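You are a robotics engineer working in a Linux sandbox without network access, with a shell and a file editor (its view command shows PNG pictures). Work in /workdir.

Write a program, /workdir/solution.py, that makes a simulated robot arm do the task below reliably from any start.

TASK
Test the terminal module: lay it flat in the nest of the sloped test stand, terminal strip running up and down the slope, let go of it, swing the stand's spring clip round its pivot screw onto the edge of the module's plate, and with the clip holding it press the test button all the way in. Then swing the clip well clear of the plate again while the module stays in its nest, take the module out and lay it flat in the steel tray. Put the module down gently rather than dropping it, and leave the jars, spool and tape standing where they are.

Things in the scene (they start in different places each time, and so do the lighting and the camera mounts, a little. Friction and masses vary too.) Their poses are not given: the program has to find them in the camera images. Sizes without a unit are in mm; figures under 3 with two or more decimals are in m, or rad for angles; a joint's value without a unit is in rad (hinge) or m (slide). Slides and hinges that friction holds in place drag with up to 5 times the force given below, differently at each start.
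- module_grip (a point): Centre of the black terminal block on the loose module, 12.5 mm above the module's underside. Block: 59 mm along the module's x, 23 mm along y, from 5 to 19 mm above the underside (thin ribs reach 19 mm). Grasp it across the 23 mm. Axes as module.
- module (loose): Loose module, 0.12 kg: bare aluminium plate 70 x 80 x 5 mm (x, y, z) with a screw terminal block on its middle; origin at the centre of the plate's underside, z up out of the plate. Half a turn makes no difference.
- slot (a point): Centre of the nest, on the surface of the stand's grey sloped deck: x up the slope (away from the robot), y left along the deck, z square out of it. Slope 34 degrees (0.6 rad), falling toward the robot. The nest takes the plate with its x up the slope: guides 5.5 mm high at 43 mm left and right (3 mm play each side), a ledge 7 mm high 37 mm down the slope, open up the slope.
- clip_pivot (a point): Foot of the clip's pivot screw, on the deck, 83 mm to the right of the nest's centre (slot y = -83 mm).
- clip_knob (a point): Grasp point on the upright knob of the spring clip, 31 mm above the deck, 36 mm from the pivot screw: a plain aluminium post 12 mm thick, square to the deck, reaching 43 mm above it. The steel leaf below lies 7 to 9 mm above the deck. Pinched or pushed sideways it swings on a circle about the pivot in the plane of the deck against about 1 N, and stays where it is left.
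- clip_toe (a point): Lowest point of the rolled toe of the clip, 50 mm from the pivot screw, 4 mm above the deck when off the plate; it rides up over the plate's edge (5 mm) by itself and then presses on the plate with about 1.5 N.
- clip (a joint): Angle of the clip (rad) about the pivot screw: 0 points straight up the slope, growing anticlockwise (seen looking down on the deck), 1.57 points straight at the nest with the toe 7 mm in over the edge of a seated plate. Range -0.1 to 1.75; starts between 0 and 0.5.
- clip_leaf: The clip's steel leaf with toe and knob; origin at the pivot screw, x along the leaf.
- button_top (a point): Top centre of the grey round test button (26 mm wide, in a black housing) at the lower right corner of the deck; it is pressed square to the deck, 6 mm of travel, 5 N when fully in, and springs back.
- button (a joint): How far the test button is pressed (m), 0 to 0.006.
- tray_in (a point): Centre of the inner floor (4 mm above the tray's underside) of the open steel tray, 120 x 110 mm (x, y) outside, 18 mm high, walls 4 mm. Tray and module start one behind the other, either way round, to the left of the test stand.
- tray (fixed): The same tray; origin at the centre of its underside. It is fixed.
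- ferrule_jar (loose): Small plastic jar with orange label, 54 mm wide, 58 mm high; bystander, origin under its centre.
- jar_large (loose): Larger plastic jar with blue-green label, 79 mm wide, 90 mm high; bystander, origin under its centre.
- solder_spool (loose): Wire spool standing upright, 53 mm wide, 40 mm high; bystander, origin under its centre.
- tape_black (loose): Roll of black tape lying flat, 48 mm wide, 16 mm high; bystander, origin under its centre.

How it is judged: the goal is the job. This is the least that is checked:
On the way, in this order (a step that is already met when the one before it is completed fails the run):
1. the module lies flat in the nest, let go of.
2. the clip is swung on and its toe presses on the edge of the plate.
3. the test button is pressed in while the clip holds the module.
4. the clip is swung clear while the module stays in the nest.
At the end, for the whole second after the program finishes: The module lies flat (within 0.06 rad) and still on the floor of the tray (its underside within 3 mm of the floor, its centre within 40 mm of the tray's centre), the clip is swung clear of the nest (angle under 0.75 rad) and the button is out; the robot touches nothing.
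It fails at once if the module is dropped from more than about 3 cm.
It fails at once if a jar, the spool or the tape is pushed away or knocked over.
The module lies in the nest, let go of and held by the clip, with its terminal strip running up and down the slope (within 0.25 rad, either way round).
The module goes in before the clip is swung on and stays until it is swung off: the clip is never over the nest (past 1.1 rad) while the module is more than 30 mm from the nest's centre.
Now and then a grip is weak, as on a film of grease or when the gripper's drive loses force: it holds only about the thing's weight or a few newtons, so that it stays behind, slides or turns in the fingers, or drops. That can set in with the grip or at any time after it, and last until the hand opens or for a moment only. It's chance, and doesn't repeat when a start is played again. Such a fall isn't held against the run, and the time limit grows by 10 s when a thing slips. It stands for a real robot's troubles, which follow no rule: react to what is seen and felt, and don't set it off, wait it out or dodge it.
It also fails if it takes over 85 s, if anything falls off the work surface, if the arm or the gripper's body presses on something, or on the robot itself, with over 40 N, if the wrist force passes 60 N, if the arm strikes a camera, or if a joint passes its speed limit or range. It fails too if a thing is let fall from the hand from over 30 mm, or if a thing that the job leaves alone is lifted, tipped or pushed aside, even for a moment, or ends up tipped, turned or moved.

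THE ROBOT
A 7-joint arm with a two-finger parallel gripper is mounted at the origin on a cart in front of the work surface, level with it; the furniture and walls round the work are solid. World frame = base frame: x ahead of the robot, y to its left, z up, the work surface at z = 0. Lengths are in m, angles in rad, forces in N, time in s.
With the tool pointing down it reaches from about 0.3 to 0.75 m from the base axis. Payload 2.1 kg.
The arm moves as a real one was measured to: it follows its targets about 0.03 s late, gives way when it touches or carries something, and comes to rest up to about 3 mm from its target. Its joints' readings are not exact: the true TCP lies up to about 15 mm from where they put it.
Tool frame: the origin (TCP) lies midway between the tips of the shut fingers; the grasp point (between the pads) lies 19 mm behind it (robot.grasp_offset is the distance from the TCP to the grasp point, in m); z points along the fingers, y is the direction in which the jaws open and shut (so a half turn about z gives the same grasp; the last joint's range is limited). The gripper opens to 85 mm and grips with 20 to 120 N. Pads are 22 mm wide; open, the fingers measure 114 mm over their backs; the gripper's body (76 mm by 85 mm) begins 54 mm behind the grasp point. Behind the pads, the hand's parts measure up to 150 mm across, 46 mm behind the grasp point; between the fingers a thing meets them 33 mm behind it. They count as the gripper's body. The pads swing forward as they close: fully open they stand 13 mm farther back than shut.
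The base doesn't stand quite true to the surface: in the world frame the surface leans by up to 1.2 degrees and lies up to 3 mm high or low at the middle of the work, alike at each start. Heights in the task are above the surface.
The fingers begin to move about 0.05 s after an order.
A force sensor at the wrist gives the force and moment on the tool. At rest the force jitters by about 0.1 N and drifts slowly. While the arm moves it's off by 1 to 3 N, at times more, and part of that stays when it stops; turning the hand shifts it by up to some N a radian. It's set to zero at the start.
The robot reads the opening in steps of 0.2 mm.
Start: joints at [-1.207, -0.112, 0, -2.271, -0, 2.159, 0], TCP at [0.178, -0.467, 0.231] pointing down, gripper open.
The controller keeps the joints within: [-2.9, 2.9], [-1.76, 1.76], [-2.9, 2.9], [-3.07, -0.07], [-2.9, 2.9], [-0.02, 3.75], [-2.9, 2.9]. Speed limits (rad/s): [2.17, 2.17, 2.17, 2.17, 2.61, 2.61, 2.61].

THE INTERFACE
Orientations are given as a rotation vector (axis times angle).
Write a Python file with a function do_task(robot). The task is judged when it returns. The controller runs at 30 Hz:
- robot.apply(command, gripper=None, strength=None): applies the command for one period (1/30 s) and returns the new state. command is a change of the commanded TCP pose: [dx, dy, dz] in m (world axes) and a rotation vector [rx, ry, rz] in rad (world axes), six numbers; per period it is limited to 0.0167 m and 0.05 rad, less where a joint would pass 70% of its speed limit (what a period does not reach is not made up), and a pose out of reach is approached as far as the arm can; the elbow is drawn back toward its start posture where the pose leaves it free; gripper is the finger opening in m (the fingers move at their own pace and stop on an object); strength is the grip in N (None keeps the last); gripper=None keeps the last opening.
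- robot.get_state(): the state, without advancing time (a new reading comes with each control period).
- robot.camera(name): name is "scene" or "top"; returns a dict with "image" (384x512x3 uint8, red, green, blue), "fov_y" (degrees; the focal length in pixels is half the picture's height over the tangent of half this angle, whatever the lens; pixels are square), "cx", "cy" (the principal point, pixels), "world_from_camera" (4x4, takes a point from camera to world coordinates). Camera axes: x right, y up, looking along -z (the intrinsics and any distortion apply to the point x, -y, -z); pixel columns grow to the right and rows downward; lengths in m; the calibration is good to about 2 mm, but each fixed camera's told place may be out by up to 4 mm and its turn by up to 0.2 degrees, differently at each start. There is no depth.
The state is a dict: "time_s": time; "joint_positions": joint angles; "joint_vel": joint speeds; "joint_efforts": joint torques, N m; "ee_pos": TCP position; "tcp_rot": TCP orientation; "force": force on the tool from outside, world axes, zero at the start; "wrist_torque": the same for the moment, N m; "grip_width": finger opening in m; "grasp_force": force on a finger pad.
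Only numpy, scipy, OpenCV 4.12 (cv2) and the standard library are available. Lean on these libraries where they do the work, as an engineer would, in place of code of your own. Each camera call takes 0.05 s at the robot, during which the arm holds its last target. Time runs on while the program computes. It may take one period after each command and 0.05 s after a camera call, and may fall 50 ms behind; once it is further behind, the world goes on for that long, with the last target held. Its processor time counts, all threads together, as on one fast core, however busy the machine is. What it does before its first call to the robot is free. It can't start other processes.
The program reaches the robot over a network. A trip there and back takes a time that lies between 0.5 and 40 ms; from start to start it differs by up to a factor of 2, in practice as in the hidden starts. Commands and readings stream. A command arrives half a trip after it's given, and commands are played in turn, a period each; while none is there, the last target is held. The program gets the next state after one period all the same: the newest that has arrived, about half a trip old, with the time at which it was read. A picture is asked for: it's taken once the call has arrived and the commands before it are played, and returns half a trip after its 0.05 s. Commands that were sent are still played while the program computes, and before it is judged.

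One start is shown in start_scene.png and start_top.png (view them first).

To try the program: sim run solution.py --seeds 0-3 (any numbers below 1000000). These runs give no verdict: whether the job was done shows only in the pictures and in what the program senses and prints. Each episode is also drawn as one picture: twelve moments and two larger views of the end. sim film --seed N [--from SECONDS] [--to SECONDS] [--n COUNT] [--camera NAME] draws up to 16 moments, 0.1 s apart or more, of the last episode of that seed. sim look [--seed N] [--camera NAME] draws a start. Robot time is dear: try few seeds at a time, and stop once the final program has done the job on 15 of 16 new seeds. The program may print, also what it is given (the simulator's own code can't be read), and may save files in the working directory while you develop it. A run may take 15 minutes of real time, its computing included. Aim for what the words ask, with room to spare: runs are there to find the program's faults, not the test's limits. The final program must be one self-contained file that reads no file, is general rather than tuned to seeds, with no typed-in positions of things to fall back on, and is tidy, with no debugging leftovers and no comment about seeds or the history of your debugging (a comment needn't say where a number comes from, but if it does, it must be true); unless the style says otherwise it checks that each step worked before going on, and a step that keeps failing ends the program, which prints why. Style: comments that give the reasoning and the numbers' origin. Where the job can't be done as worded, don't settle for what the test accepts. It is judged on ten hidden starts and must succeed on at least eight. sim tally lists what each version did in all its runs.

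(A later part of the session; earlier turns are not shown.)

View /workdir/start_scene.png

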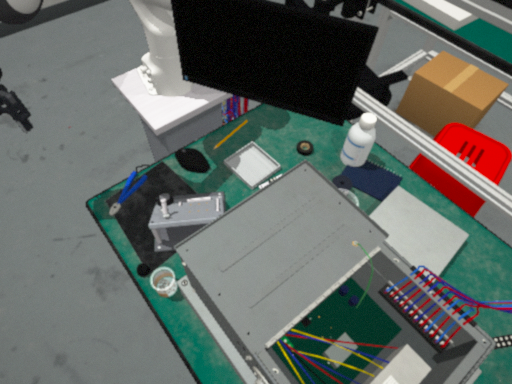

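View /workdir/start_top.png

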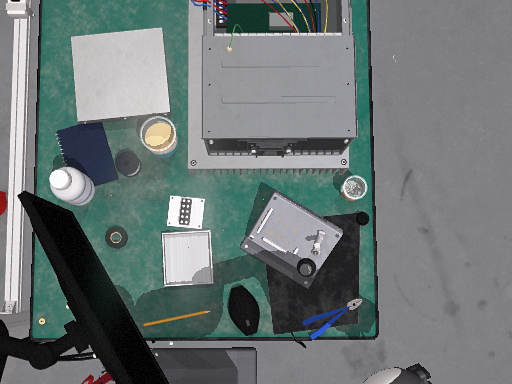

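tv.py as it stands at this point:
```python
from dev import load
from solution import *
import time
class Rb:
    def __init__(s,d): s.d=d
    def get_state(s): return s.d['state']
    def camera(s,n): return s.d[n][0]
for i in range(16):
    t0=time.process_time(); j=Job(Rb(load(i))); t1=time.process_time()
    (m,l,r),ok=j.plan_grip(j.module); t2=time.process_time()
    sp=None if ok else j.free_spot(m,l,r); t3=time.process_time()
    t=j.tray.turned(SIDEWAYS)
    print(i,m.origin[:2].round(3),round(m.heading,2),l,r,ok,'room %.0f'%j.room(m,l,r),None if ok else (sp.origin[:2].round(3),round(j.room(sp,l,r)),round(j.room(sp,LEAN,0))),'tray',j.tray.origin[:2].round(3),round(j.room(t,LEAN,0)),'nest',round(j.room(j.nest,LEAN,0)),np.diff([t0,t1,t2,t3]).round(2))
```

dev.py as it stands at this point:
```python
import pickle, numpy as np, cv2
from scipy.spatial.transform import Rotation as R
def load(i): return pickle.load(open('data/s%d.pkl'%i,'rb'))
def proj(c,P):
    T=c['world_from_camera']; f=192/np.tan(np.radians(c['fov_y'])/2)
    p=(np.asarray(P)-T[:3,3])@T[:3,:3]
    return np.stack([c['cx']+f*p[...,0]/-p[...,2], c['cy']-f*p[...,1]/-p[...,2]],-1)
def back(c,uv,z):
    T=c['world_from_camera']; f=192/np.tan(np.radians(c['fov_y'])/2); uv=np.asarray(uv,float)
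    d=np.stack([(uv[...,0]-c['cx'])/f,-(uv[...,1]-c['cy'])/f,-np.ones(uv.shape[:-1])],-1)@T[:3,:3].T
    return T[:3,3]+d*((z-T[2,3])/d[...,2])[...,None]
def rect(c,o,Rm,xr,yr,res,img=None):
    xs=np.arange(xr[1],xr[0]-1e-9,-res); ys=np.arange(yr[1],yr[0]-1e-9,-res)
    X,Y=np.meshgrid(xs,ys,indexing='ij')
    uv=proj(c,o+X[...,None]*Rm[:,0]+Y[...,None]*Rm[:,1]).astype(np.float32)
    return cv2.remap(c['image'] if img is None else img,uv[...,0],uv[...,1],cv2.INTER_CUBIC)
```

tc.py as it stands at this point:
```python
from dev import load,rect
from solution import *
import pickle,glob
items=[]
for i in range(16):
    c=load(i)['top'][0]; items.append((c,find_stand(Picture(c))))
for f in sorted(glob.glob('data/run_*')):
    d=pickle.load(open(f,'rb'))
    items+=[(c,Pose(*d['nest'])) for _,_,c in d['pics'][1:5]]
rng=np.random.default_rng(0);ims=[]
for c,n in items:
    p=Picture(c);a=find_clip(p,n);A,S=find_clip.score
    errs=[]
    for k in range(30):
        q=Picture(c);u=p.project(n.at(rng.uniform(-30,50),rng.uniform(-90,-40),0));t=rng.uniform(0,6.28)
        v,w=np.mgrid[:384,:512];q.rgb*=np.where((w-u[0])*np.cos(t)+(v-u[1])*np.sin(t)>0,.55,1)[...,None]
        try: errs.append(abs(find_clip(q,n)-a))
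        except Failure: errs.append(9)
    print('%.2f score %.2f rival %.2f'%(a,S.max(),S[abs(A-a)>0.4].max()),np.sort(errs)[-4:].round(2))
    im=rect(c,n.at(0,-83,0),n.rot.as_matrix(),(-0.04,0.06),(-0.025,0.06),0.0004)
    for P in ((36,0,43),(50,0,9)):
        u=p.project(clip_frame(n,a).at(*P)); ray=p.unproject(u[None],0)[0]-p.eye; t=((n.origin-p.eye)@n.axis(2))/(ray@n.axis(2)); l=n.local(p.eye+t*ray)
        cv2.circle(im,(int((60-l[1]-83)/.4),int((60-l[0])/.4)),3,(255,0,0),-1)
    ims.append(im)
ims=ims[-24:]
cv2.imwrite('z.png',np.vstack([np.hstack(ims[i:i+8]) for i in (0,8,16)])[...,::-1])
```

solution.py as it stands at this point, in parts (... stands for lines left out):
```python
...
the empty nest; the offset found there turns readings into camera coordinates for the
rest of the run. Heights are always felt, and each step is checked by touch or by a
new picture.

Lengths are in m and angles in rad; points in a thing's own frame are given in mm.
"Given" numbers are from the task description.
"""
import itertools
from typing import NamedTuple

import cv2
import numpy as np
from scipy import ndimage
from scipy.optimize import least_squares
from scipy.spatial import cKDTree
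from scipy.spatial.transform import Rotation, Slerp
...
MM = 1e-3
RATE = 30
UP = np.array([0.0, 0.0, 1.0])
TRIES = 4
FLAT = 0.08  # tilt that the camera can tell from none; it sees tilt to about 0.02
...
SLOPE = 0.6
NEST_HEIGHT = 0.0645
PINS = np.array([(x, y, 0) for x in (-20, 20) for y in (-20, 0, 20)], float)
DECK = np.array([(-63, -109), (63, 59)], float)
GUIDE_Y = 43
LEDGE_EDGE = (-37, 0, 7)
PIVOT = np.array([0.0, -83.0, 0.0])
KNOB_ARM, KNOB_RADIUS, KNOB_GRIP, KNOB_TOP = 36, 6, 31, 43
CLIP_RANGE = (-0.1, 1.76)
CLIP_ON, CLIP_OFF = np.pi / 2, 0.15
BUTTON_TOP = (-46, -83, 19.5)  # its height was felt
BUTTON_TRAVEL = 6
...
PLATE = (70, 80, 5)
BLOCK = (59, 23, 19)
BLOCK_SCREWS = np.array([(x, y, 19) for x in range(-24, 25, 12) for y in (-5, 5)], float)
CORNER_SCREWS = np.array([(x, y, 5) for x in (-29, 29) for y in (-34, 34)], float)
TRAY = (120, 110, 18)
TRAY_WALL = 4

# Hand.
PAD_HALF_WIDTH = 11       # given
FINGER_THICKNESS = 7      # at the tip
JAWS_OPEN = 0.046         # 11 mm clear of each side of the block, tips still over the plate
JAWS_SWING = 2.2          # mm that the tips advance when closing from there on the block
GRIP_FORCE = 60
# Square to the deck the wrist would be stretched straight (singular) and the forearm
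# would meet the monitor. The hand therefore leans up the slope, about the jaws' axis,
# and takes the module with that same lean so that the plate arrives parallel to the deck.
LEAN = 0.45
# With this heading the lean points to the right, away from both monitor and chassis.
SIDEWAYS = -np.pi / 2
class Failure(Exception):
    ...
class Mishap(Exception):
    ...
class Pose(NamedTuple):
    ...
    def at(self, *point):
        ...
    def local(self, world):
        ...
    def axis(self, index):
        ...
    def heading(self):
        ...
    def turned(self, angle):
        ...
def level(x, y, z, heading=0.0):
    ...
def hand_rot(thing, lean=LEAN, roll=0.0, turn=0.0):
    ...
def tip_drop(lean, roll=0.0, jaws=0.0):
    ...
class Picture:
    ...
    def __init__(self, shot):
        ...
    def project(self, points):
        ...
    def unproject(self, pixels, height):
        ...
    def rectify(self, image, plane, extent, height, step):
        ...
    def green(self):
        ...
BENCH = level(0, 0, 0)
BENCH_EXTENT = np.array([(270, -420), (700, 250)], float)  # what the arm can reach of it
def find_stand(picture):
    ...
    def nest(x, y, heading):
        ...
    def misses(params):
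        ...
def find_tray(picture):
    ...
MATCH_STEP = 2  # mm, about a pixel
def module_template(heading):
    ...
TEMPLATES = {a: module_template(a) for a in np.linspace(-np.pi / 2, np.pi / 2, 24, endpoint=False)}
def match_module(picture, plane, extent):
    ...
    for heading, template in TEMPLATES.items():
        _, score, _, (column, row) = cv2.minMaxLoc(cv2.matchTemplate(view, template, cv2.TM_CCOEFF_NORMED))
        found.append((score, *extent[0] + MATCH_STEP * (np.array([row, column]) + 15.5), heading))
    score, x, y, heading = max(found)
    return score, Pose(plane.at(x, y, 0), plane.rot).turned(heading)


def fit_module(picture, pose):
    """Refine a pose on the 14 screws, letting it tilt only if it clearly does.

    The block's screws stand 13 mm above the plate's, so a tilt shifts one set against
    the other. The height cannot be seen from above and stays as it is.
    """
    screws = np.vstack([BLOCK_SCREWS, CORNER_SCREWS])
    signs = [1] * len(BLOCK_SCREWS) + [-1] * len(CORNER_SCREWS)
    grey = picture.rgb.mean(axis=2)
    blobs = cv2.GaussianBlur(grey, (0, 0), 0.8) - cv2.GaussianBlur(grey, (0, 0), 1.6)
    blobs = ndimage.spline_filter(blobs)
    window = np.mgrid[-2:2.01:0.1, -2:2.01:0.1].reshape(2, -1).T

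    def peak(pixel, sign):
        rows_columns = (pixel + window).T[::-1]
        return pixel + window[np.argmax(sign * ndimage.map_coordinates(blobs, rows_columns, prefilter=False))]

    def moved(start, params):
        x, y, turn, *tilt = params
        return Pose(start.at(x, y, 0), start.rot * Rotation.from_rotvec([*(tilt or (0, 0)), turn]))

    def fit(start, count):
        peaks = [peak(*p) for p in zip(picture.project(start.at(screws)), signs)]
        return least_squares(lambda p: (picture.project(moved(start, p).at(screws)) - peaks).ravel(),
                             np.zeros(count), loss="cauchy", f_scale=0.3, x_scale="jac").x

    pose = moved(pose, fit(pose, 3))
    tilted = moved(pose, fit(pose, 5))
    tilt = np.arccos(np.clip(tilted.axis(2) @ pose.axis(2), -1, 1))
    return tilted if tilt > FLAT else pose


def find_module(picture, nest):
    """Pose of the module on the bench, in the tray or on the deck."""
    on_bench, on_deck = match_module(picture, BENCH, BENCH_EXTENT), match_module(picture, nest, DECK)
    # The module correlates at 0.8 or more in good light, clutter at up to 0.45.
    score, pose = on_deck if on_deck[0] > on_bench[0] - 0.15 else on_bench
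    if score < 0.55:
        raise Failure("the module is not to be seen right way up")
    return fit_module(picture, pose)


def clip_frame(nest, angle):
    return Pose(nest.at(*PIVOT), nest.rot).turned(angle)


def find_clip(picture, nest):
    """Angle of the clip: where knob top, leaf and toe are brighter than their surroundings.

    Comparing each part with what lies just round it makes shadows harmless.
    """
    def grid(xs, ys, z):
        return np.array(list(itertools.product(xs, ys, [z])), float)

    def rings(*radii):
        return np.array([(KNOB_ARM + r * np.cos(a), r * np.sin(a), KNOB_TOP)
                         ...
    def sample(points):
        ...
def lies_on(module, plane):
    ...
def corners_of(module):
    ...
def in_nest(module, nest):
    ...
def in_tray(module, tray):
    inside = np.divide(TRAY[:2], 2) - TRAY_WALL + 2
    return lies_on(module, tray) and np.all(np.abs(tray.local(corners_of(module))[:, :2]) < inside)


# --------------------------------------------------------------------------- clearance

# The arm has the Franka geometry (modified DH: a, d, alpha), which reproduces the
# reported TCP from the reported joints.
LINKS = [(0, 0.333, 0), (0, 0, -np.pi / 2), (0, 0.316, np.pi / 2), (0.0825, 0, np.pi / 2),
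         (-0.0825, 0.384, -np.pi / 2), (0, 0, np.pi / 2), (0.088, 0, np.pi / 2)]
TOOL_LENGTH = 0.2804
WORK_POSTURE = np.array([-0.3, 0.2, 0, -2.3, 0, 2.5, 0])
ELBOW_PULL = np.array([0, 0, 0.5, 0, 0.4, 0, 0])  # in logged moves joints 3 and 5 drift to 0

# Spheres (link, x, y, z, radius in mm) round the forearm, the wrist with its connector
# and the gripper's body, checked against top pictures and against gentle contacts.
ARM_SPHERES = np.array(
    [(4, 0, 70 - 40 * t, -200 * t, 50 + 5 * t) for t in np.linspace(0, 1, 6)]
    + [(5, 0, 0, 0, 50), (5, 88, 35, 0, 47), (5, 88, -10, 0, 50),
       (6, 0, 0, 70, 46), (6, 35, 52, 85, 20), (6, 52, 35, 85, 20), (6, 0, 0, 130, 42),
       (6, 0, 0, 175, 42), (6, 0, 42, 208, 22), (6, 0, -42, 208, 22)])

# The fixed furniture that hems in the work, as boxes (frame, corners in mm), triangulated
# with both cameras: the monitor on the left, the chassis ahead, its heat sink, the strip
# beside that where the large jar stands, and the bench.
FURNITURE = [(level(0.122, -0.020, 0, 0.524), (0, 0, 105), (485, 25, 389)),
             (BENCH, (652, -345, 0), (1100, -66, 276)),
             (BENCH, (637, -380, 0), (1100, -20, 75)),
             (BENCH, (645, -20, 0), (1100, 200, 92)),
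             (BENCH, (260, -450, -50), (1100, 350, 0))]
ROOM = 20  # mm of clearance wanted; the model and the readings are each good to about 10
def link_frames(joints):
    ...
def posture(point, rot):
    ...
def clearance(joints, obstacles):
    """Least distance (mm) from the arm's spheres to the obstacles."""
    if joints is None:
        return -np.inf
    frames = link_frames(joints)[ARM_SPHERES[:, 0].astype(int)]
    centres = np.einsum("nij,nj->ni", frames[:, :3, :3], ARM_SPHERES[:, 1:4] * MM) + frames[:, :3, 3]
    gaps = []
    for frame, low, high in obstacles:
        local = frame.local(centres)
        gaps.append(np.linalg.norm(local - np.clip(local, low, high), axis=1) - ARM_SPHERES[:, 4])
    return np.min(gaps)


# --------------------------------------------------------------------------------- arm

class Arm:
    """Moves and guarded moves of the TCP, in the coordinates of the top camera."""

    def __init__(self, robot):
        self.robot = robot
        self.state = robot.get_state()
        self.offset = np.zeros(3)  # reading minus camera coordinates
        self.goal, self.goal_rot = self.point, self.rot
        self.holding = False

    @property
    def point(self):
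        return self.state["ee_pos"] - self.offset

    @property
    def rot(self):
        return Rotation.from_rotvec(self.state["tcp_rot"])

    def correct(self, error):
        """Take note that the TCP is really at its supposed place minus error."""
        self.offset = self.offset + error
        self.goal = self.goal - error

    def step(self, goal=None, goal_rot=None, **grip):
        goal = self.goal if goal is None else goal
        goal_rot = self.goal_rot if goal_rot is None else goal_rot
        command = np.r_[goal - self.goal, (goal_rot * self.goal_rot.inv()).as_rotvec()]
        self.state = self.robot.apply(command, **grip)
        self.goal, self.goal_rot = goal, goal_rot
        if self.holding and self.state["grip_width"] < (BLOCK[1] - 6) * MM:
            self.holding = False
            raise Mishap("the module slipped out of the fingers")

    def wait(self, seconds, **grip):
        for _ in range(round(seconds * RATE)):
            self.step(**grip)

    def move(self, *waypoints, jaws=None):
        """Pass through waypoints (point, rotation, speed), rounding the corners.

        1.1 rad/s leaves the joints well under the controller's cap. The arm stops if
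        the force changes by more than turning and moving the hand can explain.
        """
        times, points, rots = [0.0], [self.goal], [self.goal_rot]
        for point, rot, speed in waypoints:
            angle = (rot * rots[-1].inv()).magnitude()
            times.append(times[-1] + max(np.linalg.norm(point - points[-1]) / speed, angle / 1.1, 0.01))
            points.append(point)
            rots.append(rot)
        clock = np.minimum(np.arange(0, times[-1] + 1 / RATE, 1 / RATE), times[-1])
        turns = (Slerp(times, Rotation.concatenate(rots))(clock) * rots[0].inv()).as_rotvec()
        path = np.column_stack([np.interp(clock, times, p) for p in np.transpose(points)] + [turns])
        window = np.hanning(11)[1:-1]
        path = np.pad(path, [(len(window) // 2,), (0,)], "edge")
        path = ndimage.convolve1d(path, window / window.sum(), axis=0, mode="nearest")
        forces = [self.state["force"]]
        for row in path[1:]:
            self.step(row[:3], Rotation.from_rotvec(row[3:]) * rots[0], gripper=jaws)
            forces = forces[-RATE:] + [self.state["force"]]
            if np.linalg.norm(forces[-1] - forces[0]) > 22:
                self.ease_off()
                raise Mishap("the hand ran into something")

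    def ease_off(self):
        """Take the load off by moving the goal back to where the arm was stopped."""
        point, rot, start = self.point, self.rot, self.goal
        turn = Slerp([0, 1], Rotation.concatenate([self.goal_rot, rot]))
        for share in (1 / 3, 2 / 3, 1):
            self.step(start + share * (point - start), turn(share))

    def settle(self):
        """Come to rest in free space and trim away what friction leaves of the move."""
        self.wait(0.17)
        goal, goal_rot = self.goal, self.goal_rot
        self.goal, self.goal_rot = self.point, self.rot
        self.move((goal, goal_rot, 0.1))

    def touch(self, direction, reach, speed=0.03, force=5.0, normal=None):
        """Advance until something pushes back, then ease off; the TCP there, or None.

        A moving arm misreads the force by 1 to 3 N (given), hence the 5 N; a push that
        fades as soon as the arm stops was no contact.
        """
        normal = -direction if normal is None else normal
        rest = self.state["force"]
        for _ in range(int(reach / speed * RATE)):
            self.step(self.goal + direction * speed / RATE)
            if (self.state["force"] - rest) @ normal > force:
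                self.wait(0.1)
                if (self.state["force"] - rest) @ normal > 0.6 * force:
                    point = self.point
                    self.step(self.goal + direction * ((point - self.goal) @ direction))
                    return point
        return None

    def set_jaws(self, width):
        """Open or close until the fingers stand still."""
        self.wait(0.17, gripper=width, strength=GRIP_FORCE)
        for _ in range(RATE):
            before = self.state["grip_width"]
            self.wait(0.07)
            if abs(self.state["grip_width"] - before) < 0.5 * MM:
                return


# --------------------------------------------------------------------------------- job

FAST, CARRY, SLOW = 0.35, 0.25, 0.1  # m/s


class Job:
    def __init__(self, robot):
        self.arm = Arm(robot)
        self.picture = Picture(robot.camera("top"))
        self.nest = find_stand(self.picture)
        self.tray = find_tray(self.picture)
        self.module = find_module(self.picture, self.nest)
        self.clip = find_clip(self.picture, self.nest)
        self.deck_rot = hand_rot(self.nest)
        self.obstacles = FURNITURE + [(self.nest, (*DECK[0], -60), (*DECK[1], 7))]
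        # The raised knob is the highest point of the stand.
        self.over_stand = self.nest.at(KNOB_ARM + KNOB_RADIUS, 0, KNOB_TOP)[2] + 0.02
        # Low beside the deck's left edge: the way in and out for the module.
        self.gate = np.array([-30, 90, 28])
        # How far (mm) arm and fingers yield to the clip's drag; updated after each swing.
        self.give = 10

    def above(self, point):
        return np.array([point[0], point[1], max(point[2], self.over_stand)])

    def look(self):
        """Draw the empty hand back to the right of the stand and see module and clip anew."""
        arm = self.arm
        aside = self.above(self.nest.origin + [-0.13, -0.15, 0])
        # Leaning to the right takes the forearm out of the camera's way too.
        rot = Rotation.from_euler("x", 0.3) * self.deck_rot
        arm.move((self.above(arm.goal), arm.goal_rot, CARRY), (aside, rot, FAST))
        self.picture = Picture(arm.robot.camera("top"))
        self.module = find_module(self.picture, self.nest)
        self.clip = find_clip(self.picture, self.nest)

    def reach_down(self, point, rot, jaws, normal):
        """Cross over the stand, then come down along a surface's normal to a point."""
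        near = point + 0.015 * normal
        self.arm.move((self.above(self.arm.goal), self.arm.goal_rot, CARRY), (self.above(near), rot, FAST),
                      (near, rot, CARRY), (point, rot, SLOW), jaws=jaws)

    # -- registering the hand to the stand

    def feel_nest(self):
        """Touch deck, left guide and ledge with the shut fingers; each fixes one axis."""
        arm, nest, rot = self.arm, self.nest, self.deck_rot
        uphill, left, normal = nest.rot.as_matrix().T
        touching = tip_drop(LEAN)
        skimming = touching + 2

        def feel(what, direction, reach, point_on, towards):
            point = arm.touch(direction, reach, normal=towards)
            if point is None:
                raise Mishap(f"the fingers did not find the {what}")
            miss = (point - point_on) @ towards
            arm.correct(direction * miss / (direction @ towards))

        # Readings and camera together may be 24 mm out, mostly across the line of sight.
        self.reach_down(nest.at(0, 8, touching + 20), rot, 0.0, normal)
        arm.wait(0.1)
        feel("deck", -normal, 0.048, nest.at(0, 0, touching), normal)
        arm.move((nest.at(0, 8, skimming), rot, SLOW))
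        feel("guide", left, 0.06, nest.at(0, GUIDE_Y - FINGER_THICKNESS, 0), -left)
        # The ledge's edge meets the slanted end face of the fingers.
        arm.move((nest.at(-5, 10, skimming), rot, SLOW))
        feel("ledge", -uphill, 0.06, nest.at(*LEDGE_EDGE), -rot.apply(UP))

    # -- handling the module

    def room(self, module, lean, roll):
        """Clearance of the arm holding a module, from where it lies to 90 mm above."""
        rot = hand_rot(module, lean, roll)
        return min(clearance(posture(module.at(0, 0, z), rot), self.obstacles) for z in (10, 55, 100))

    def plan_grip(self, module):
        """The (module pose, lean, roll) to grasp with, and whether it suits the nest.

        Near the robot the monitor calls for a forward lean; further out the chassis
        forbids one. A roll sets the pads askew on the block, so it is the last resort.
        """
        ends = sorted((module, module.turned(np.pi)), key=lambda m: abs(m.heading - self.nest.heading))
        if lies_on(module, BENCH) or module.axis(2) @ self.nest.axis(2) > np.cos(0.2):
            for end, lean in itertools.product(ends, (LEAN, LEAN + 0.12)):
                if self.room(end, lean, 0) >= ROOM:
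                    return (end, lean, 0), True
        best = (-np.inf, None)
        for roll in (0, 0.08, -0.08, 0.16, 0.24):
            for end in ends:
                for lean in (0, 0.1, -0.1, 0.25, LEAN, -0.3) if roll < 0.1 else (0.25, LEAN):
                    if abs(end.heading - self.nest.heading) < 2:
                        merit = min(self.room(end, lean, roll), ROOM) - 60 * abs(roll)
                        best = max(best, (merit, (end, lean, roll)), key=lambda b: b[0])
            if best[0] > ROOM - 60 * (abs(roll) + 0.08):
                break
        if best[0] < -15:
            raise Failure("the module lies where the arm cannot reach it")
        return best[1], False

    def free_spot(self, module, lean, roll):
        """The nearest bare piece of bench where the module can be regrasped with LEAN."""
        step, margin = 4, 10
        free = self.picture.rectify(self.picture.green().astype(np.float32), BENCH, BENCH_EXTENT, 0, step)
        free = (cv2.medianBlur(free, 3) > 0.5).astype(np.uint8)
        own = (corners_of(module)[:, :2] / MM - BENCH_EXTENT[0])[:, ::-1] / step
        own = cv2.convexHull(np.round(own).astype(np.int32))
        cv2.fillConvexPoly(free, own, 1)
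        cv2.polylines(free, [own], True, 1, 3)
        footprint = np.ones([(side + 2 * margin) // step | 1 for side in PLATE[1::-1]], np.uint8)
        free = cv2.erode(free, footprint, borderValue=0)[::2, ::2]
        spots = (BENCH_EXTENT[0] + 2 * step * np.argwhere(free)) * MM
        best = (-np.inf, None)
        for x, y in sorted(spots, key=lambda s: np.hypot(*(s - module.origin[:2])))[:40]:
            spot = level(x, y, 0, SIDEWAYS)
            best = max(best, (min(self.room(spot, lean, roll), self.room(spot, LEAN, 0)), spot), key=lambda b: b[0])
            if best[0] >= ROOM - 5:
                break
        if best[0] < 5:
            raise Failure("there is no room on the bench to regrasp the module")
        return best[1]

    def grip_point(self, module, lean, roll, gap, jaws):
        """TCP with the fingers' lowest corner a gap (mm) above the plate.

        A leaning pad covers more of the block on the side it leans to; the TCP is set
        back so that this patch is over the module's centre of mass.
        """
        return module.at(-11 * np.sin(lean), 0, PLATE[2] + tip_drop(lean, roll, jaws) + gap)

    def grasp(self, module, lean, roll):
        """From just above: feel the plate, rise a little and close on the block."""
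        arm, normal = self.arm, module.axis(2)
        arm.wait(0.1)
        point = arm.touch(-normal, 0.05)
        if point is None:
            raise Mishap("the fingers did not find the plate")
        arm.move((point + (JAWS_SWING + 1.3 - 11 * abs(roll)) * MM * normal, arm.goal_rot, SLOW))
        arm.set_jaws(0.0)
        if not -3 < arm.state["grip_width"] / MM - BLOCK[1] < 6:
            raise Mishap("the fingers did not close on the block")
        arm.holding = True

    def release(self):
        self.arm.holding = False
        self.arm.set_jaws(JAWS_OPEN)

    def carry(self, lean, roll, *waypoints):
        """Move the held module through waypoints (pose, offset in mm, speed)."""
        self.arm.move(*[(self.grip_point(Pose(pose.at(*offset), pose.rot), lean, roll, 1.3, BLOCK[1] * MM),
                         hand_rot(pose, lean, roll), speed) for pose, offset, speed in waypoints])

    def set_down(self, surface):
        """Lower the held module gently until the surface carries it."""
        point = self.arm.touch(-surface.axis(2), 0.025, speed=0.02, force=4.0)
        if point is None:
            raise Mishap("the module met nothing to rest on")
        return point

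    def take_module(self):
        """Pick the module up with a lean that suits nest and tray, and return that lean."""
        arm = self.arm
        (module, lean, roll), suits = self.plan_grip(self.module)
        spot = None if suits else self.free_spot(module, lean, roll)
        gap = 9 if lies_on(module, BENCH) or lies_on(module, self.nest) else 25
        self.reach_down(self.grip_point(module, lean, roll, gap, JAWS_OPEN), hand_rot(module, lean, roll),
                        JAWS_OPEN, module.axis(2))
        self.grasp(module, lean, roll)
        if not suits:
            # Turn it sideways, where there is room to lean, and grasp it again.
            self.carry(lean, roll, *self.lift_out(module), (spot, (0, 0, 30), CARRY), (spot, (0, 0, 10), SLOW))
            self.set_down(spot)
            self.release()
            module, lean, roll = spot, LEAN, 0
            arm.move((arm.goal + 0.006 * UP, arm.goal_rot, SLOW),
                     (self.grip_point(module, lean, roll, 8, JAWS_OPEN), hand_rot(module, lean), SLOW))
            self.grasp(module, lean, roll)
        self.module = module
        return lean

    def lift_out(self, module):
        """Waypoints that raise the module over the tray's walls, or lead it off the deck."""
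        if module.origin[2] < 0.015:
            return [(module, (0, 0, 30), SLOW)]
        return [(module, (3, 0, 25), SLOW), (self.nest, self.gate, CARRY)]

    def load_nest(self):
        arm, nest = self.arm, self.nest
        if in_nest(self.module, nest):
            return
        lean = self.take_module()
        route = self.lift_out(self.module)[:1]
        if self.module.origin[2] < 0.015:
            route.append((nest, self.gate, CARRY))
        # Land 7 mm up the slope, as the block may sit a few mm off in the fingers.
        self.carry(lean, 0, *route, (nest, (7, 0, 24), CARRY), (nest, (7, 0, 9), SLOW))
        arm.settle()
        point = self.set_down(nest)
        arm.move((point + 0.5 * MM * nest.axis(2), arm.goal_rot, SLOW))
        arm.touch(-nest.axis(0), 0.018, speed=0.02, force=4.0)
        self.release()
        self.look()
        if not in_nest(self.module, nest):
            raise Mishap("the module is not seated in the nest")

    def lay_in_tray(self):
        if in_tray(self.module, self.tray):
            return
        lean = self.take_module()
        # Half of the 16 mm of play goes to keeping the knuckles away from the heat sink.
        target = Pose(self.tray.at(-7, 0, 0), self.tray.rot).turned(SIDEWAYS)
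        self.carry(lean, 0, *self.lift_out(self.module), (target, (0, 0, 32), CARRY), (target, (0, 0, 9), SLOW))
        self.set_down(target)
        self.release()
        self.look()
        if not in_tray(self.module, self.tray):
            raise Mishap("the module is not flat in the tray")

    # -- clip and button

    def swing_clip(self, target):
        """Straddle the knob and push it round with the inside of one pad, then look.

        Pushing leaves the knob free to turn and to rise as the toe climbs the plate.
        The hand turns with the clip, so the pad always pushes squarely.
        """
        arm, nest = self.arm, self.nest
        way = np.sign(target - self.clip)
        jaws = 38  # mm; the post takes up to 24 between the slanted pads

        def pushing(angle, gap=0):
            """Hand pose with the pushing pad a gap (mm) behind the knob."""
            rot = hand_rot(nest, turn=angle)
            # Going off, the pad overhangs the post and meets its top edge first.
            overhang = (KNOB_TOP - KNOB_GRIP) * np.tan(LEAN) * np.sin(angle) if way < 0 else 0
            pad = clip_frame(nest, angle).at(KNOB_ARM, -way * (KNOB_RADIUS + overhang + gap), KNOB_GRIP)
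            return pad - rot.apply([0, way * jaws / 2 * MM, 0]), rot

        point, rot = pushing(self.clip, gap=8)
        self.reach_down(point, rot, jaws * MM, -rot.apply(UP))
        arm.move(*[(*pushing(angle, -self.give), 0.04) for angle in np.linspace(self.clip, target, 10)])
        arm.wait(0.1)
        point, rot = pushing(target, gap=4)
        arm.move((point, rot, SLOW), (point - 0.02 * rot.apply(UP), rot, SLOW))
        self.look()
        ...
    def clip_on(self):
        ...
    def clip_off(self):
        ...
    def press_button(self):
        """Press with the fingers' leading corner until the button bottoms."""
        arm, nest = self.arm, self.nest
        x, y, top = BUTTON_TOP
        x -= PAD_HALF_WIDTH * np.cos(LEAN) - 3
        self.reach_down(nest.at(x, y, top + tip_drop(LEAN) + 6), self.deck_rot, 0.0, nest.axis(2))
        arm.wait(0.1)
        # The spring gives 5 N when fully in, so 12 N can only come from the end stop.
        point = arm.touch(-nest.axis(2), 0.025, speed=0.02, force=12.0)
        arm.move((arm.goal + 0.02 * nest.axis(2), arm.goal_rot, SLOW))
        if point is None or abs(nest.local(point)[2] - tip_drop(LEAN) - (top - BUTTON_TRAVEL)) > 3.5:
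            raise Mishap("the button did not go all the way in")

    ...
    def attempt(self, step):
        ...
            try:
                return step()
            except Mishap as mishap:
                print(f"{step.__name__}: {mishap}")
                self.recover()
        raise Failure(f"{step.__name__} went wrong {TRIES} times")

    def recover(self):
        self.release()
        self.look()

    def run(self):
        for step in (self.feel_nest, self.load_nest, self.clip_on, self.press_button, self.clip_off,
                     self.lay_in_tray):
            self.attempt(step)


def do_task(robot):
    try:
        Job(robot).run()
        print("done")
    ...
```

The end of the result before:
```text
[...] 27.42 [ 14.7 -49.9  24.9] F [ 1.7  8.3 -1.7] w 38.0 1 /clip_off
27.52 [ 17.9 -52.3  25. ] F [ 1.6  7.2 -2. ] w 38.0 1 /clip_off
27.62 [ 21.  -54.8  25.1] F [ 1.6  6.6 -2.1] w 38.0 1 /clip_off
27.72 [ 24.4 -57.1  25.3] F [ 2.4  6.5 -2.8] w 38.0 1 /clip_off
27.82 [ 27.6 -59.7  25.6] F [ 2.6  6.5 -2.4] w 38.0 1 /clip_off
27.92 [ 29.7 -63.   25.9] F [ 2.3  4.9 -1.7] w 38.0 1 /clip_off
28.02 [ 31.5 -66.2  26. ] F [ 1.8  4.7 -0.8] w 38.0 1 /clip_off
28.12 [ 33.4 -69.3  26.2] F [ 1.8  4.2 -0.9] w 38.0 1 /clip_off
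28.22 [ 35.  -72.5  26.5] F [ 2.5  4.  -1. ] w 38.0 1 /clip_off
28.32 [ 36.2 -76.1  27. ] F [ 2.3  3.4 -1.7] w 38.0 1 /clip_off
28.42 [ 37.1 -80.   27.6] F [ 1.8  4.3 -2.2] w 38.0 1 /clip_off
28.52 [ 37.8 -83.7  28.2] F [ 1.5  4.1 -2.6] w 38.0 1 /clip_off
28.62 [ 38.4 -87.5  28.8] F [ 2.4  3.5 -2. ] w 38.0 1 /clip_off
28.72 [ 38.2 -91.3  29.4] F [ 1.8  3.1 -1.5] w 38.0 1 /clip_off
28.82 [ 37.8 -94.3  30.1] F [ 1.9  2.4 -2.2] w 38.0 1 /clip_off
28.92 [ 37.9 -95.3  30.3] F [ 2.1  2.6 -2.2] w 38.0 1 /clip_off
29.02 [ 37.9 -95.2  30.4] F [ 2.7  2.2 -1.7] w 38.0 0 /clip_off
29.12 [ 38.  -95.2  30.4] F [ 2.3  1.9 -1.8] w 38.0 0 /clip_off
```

```bash
cd /workdir; python3 - <<'E'
s=open('solution.py').read()
def rep(a,b,n=1):
    global s
    assert s.count(a)==n,(a,s.count(a)); s=s.replace(a,b)
def between(a,b,new):
    global s
    i=s.index(a); j=s.index(b,i); s=s[:i]+new+s[j:]
rep("(6, 0, 42, 208, 22), (6, 0, -42, 208, 22)","(6, 0, 56, 212, 19), (6, 0, -56, 212, 19)")
rep("(1100, -20, 75)","(1100, -20, 65)"); rep("(BENCH, (645, -20, 0)","(BENCH, (655, -20, 0)")
rep("TRIES = 4","TRIES = 5")
between("def fit_module","def find_module",'''def fit_module(picture, pose):
    """Refine a pose on the 14 screws, letting it tilt only if it clearly does.

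    The block's screws stand 14 mm above the plate's, so a tilt shifts one set against
    the other. The height cannot be seen from above and stays as it is.
    """
    screws = np.vstack([BLOCK_SCREWS, CORNER_SCREWS])
    signs = [1] * len(BLOCK_SCREWS) + [-1] * len(CORNER_SCREWS)
    grey = picture.rgb.mean(axis=2)
    blobs = cv2.GaussianBlur(grey, (0, 0), 0.8) - cv2.GaussianBlur(grey, (0, 0), 1.6)
    window = np.mgrid[-2:2.01:0.1, -2:2.01:0.1].reshape(2, -1).T  # pixels; screws are 5 apart

    def peaks(guess):
        """The lightest or darkest spot near each screw's expected place, and its contrast."""
        pixels = picture.project(guess.at(screws))[:, None] + window
        values = cv2.remap(blobs, pixels.astype(np.float32), None, cv2.INTER_CUBIC) * np.c_[signs]
        return pixels[range(len(screws)), values.argmax(axis=1)], values.max(axis=1)

    def fit(start, freedoms):
        def moved(params):
            x, y, turn, *tilt = params
            return Pose(start.at(x, y, 0), start.rot * Rotation.from_rotvec([*(tilt or (0, 0)), turn]))

        seen, contrast = peaks(start)
        result = least_squares(lambda p: (picture.project(moved(p).at(screws)) - seen).ravel(),
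                               np.zeros(freedoms), loss="cauchy", f_scale=0.3, x_scale="jac", max_nfev=15)
        hits = (np.hypot(*result.fun.reshape(-1, 2).T) < 0.5) & (contrast > 4)
        return hits.sum(), moved(result.x)

    def tipped(angle, direction):
        """The flat pose tipped about the top of the block, which is what was matched."""
        rot = flat.rot * Rotation.from_rotvec([angle * np.cos(direction), angle * np.sin(direction), 0])
        return Pose(flat.at(0, 0, BLOCK[2]) - rot.apply(UP) * BLOCK[2] * MM, rot)

    _, flat = fit(pose, 3)
    hits, tilted = fit(flat, 5)
    # A module that fell may lean on something; then try starting from various tilts.
    for angle, direction in itertools.product((0.3, 0.6), np.arange(8) * np.pi / 4):
        if hits < len(screws) - 1:
            hits, tilted = max((hits, tilted), fit(tipped(angle, direction), 5), key=lambda f: f[0])
    if hits < len(BLOCK_SCREWS):
        raise Failure("the module is not to be seen right way up")
    if tilted.axis(2) @ flat.axis(2) > np.cos(FLAT):
        return flat
    # It must rest on its lowest corner: slide it along the line of sight until it does.
    sight = picture.eye - tilted.origin
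    return Pose(tilted.origin - sight * flat.local(corners_of(tilted))[:, 2].min() * MM / (sight @ flat.axis(2)),
                tilted.rot)


''')
between("    # The module correlates at","def clip_frame",'''    # The module correlates at 0.8 or more, clutter at up to 0.45. A module on the deck
    # also matches at bench level, so the deck has the benefit of the doubt.
    _, pose = on_deck if on_deck[0] > max(on_bench[0] - 0.15, 0.5) else on_bench
    return fit_module(picture, pose)


''')
rep('''        rest = self.state["force"]
''','''        self.wait(0.13)
        rest = self.state["force"]
''')
rep("speed=0.03, force=5.0","speed=0.02, force=5.0")
rep('''        arm.wait(0.1)
        feel("deck"''','''        feel("deck"''')
rep('''point = arm.touch(direction, reach, normal=towards)''','''point = arm.touch(direction, reach, speed=0.025, normal=towards)''')
rep('''        arm.wait(0.1)
        # The spring''','''        # The spring''')
rep("0.025, speed=0.02, force=12.0","0.025, force=12.0")
between("    def free_spot","    def grip_point",'''    def free_spot(self, module, lean, roll):
        """The nearest bare piece of bench where the module can be regrasped with LEAN."""
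        step, margin = 2, 7  # mm
        free = self.picture.rectify(self.picture.green().astype(np.float32), BENCH, BENCH_EXTENT, 0, step)
        free = cv2.medianBlur((free > 0.5).astype(np.uint8), 5)  # crumbs do not count
        own = (corners_of(module)[:, :2] / MM - BENCH_EXTENT[0])[:, ::-1] / step
        own = cv2.convexHull(np.round(own).astype(np.int32))
        cv2.fillConvexPoly(free, own, 1)
        cv2.polylines(free, [own], True, 1, 3)
        footprint = np.ones([(side + 2 * margin) // step for side in PLATE[1::-1]], np.uint8)
        free = cv2.erode(free, footprint, borderValue=0)
        # Try the nearest free point of each 20 mm square, nearest squares first.
        spots = BENCH_EXTENT[0] + step * np.argwhere(free)
        spots = spots[np.argsort(np.linalg.norm(spots - module.origin[:2] / MM, axis=1))]
        spots = spots[np.sort(np.unique(spots // 20, axis=0, return_index=True)[1])]
        best_room, best = 0, None
        for x, y in spots[:25] * MM:
            spot = level(x, y, 0, SIDEWAYS)
            room = min(self.room(spot, lean, roll), self.room(spot, LEAN, 0))
            if room > best_room:
                best_room, best = room, spot
            if room >= ROOM - 5:
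                break
        if best is None:
            raise Failure("there is no room on the bench to regrasp the module")
        return best

''')
between("    def grasp(self","    # -- clip and button",'''    def grasp(self, module, lean, roll):
        """From just above: feel the plate, rise a little and close on the block.

        Returns the module's pose, corrected by the height that was felt.
        """
        arm, normal = self.arm, module.axis(2)
        point = arm.touch(-normal, 0.05)
        if point is None:
            raise Mishap("the fingers did not find the plate")
        point = point + (JAWS_SWING + 0.3) * MM * normal
        arm.move((point, arm.goal_rot, SLOW))
        arm.set_jaws(0.0)
        # Squeezed, the pads make the block read about 2 mm narrower than it is.
        if not -5 < arm.state["grip_width"] / MM - BLOCK[1] < 5:
            raise Mishap("the fingers did not close on the block")
        arm.holding = True
        height = (point - self.grip_point(module, lean, roll)) @ normal
        return Pose(module.origin + height * normal, module.rot)

    def release(self):
        self.arm.holding = False
        self.arm.set_jaws(JAWS_OPEN)

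    def carry(self, lean, roll, *waypoints):
        """Move the held module through waypoints (pose, offset in mm, speed)."""
        self.arm.move(*[(self.grip_point(Pose(pose.at(*offset), pose.rot), lean, roll),
                         hand_rot(pose, lean, roll), speed) for pose, offset, speed in waypoints])

    def set_down(self, normal, reach=0.045):
        """Lower the held module gently until a surface carries it.

        Should it have turned in the fingers, it lands on one edge. A further push with
        the lightest grip lets it pivot flat, so that it has nowhere to fall when let go.
        """
        arm = self.arm
        if arm.touch(-normal, reach, force=4.0) is None:
            raise Mishap("the module met nothing to rest on")
        arm.step(strength=LIGHT_GRIP)
        arm.touch(-normal, 0.02, force=12.0)

    def on_stand(self, module):
        place = self.nest.local(module.origin)
        return place[2] > -8 and np.all((DECK[0] < place[:2]) & (place[:2] < DECK[1]))

    def lift(self, module):
        """Waypoint that raises the module well over the tray's walls or the nest's guides."""
        return module, (0, 0, CARRY_HEIGHT), SLOW

    def take_module(self):
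        """Pick the module up with a lean that suits nest and tray, and return that lean."""
        arm = self.arm
        if in_nest(self.module, self.nest):
            # Grasping in the middle draws it away from the guide that the clip pushed it to.
            self.module = Pose(self.nest.at(self.nest.local(self.module.origin)[0], 0, 0), self.nest.rot)
        (module, lean, roll), suits = self.plan_grip(self.module)
        spot = None if suits else self.free_spot(module, lean, roll)
        # The height of a module that leans on something is only a guess.
        gap = 9 if lies_on(module, BENCH) or lies_on(module, self.nest) else 22
        self.reach_down(self.grip_point(module, lean, roll, gap, JAWS_OPEN), hand_rot(module, lean, roll),
                        JAWS_OPEN, module.axis(2))
        module = self.grasp(module, lean, roll)
        if not suits:
            # Turn it sideways, where there is room to lean, and grasp it again.
            self.carry(lean, roll, *self.way_to_bench(module, spot))
            self.set_down(UP)
            self.release()
            lean = LEAN
            arm.move((arm.goal + 0.006 * UP, arm.goal_rot, SLOW),
                     (self.grip_point(spot, lean, 0, 8, JAWS_OPEN), hand_rot(spot, lean), SLOW))
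            module = self.grasp(spot, lean, 0)
        self.module = module
        return lean

    def way_to_bench(self, module, target):
        gate = [(self.nest, GATE, CARRY)] if self.on_stand(module) else []
        return [self.lift(module), *gate, (target, (0, 0, CARRY_HEIGHT), CARRY), (target, (0, 0, 20), SLOW)]

    def load_nest(self):
        arm, nest = self.arm, self.nest
        if in_nest(self.module, nest):
            return
        lean = self.take_module()
        gate = [] if self.on_stand(self.module) else [(nest, GATE, CARRY)]
        # Land 7 mm up the slope, as the block may sit a few mm off in the fingers, then
        # slide down to the ledge just clear of the deck.
        self.carry(lean, 0, self.lift(self.module), *gate, (nest, (7, 0, CARRY_HEIGHT), CARRY),
                   (nest, (7, 0, 18), SLOW))
        arm.settle()
        self.set_down(nest.axis(2))
        arm.move((arm.goal + 0.5 * MM * nest.axis(2), arm.goal_rot, SLOW))
        arm.touch(-nest.axis(0), 0.018, force=4.0)
        self.release()
        self.look()
        if not in_nest(self.module, nest):
            raise Mishap("the module is not seated in the nest")

    def lay_in_tray(self):
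        if in_tray(self.module, self.tray):
            return
        lean = self.take_module()
        # Half of the 16 mm of play goes to keeping the knuckles away from the heat sink.
        target = Pose(self.tray.at(-8, 0, 0), self.tray.rot).turned(SIDEWAYS)
        self.carry(lean, 0, *self.way_to_bench(self.module, target))
        self.set_down(UP)
        self.release()
        self.look()
        if not in_tray(self.module, self.tray):
            raise Mishap("the module is not flat in the tray")

''')
rep("def grip_point(self, module, lean, roll, gap, jaws):","def grip_point(self, module, lean, roll, gap=0.5, jaws=BLOCK[1] * MM):")
between("        # Low beside the deck's left edge","        # How far (mm) arm","")
rep("FAST, CARRY, SLOW = 0.35, 0.25, 0.1  # m/s","""FAST, CARRY, SLOW = 0.35, 0.25, 0.1  # m/s
CARRY_HEIGHT = 30  # mm above bench, tray floor or deck
GATE = (-30, 90, CARRY_HEIGHT)  # beside the low end of the deck: the module's way in and out""")
rep("GRIP_FORCE = 60","GRIP_FORCE, LIGHT_GRIP = 60, 20")
between("    def recover","    def run",'''    def recover(self):
        """Get the hand empty, never letting go in mid-air, and take a new look."""
        if self.arm.holding:
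            with contextlib.suppress(Mishap):
                self.set_down(UP, reach=0.15)
        self.release()
        self.look()

''')
rep("import itertools\n","import contextlib\nimport itertools\n")
open('solution.py','w').write(s)
E
python3 tv.py; cat > tm.py <<'E'
from dev import load
from solution import *
import pickle,glob,time
for f in sorted(glob.glob('data/run_*')):
    d=pickle.load(open(f,'rb'));n=Pose(*d['nest'])
    for _,t,c in d['pics']:
        t0=time.process_time();m=find_module(Picture(c),n);print(f[-11:],round(t,1),n.local(m.origin).round(1),m.axis(2).round(2),round(time.process_time()-t0,2))
E
python3 tm.py
```

```text
0 [0.559 0.011] 0.16 0 0 False room 28 (array([0.56, 0.04]), 9, 18) tray [0.443 0.01 ] 57 nest 46 [0.27 0.17 0.87]
1 [ 0.553 -0.039] -0.06 0 0 False room 29 (array([ 0.538, -0.038]), 26, 22) tray [ 0.426 -0.014] 56 nest 46 [0.29 0.17 0.19]
2 [ 0.554 -0.004] -0.31 0 0 False room 36 (array([0.554, 0.02 ]), 20, 11) tray [0.438 0.   ] 57 nest 46 [0.25 0.16 0.98]
3 [ 0.56  -0.042] -0.24 0 0 False room 30 (array([ 0.538, -0.042]), 26, 25) tray [ 0.422 -0.023] 57 nest 46 [0.28 0.16 0.38]
4 [ 0.558 -0.012] -0.24 0 0 False room 32 (array([0.56, 0.04]), 9, 18) tray [ 0.432 -0.022] 57 nest 46 [0.29 0.2  0.78]
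5 [ 0.421 -0.022] -0.32 0.45 0 True room 53 None tray [0.546 0.015] 20 nest 46 [0.23 0.02 0.  ]
6 [ 0.445 -0.009] -0.12 0.45 0 True room 37 None tray [ 0.559 -0.039] 3 nest 46 [0.27 0.03 0.  ]
7 [ 0.563 -0.016] 0.23 0 0 False room 21 (array([ 0.538, -0.02 ]), 26, 25) tray [0.429 0.008] 57 nest 46 [0.27 0.16 0.33]
8 [ 0.441 -0.022] -0.09 0.45 0 True room 30 None tray [ 0.546 -0.017] 19 nest 46 [0.27 0.02 0.  ]
9 [0.444 0.011] 0.29 0.45 0.08 False room 23 (array([0.442, 0.012]), 48, 53) tray [ 0.552 -0.018] 16 nest 46 [0.26 0.29 0.04]
10 [0.554 0.014] 0.24 0 0 False room 24 (array([0.554, 0.02 ]), 20, 11) tray [ 0.434 -0.034] 57 nest 46 [0.23 0.2  0.8 ]
11 [0.418 0.009] -0.26 0.45 0 True room 45 None tray [ 0.559 -0.008] 5 nest 46 [0.24 0.01 0.  ]
12 [0.563 0.009] -0.27 0 0 False room 31 (array([0.538, 0.008]), 21, 25) tray [ 0.429 -0.028] 49 nest 46 [0.26 0.14 0.29]
13 [0.565 0.014] -0.35 0 0 False room 28 (array([0.538, 0.014]), 17, 25) tray [0.424 0.012] 57 nest 46 [0.23 0.18 0.36]
14 [ 0.434 -0.008] 0.16 0.45 0 True room 29 None tray [ 0.553 -0.006] 14 nest 46 [0.27 0.02 0.  ]
15 [ 0.433 -0.034] -0.11 0.45 0 True room 39 None tray [0.553 0.017] 11 nest 46 [0.31 0.02 0.  ]
3489778.pkl 0.1 [-204.3  148.3   61.6] [0. 0. 1.] 0.16
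3489778.pkl 13.0 [-202.8  145.4   60.6] [0. 0. 1.] 0.17
3489778.pkl 19.5 [-201.   142.4   59.4] [0. 0. 1.] 0.15
3489778.pkl 34.8 [-2.1 -0.  -0. ] [-0.46  0.33  0.83] 0.15
3489778.pkl 40.2 [-2.3  2.8  0. ] [-0.46  0.33  0.83] 0.13
3489778.pkl 40.9 [-2.3  2.8 -0. ] [-0.46  0.33  0.83] 0.14
3489778.pkl 46.2 [-2.4  2.8  0. ] [-0.46  0.33  0.83] 0.15
3489778.pkl 46.9 [-2.4  2.8 -0. ] [-0.46  0.33  0.83] 0.13
3489778.pkl 52.2 [-2.4  2.8 -0. ] [-0.46  0.33  0.83] 0.12
3489778.pkl 52.8 [-2.4  2.8  0. ] [-0.46  0.33  0.83] 0.13
3489778.pkl 58.2 [-2.4  2.8  0. ] [-0.46  0.33  0.83] 0.13
3489778.pkl 58.9 [-2.4  2.8  0. ] [-0.46  0.33  0.83] 0.13
3516239.pkl 0.1 [-148.1  111.1   23.2] [ 0. -0.  1.] 0.15
3516239.pkl 15.5 [-2.2  0.2 -0. ] [-0.46  0.33  0.83] 0.14
3516239.pkl 21.4 [-2.3  2.9  0. ] [-0.46  0.33  0.83] 0.14
3516239.pkl 30.4 [-2.2  2.9 -0. ] [-0.46  0.33  0.83] 0.14
3516239.pkl 35.2 [-2.2  2.9  0. ] [-0.46  0.33  0.83] 0.15
3516239.pkl 43.0 [-83.5 175.4 -21. ] [0. 0. 1.] 0.14
3525984.pkl 0.1 [-196.    64.1   55.9] [ 0. -0.  1.] 0.13
3525984.pkl 15.6 [-2.3 -0.2  0. ] [-0.41  0.39  0.83] 0.14
3525984.pkl 20.9 [-2.3  3.   0. ] [-0.41  0.39  0.83] 0.14
3525984.pkl 21.6 [-2.3  2.9 -0. ] [-0.41  0.39  0.83] 0.13
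3525984.pkl 26.9 [-2.3  2.9  0. ] [-0.41  0.39  0.83] 0.13
3525984.pkl 27.6 [-2.3  2.9 -0. ] [-0.41  0.39  0.83] 0.13
3525984.pkl 32.9 [-2.3  2.9 -0. ] [-0.41  0.39  0.83] 0.13
3525984.pkl 33.6 [-2.3  2.9  0. ] [-0.41  0.39  0.83] 0.14
3525984.pkl 38.9 [-2.3  2.9 -0. ] [-0.41  0.39  0.83] 0.15
3525984.pkl 39.6 [-2.3  2.9  0. ] [-0.41  0.39  0.83] 0.15
3612687.pkl 0.1 [-193.8  125.    54.5] [ 0. -0.  1.] 0.12
3612687.pkl 15.3 [-2.3 -0.7  0. ] [-0.42  0.38  0.83] 0.12
3612687.pkl 21.0 [-2.5  2.8 -0. ] [-0.42  0.38  0.83] 0.12
3612687.pkl 29.9 [-2.5  2.8  0. ] [-0.42  0.38  0.83] 0.13
3612687.pkl 37.7 [-110.8  176.1   -2.3] [ 0. -0.  1.] 0.14
3750369.pkl 0.1 [-162.5  197.6   33.1] [0. 0. 1.] 0.13
3750369.pkl 21.4 [-2.2 -0.8 -0. ] [-0.37  0.43  0.83] 0.13
3750369.pkl 27.3 [-2.1  2.8  0. ] [-0.37  0.43  0.83] 0.13
3750369.pkl 36.3 [-2.1  2.8  0. ] [-0.37  0.43  0.83] 0.13
3750369.pkl 44.3 [-227.8  107.5   77.7] [0. 0. 1.] 0.13
3766239.pkl 0.1 [-134.8  183.9   14. ] [ 0. -0.  1.] 0.13
3766239.pkl 20.5 [-2.3 -0.5 -0. ] [-0.4   0.4   0.83] 0.14
3766239.pkl 26.3 [-2.3  2.8 -0. ] [-0.4   0.4   0.83] 0.13
3766239.pkl 35.3 [-2.3  2.8 -0. ] [-0.4   0.4   0.83] 0.14
3766239.pkl 43.3 [-219.5   79.9   72. ] [ 0. -0.  1.] 0.14
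```

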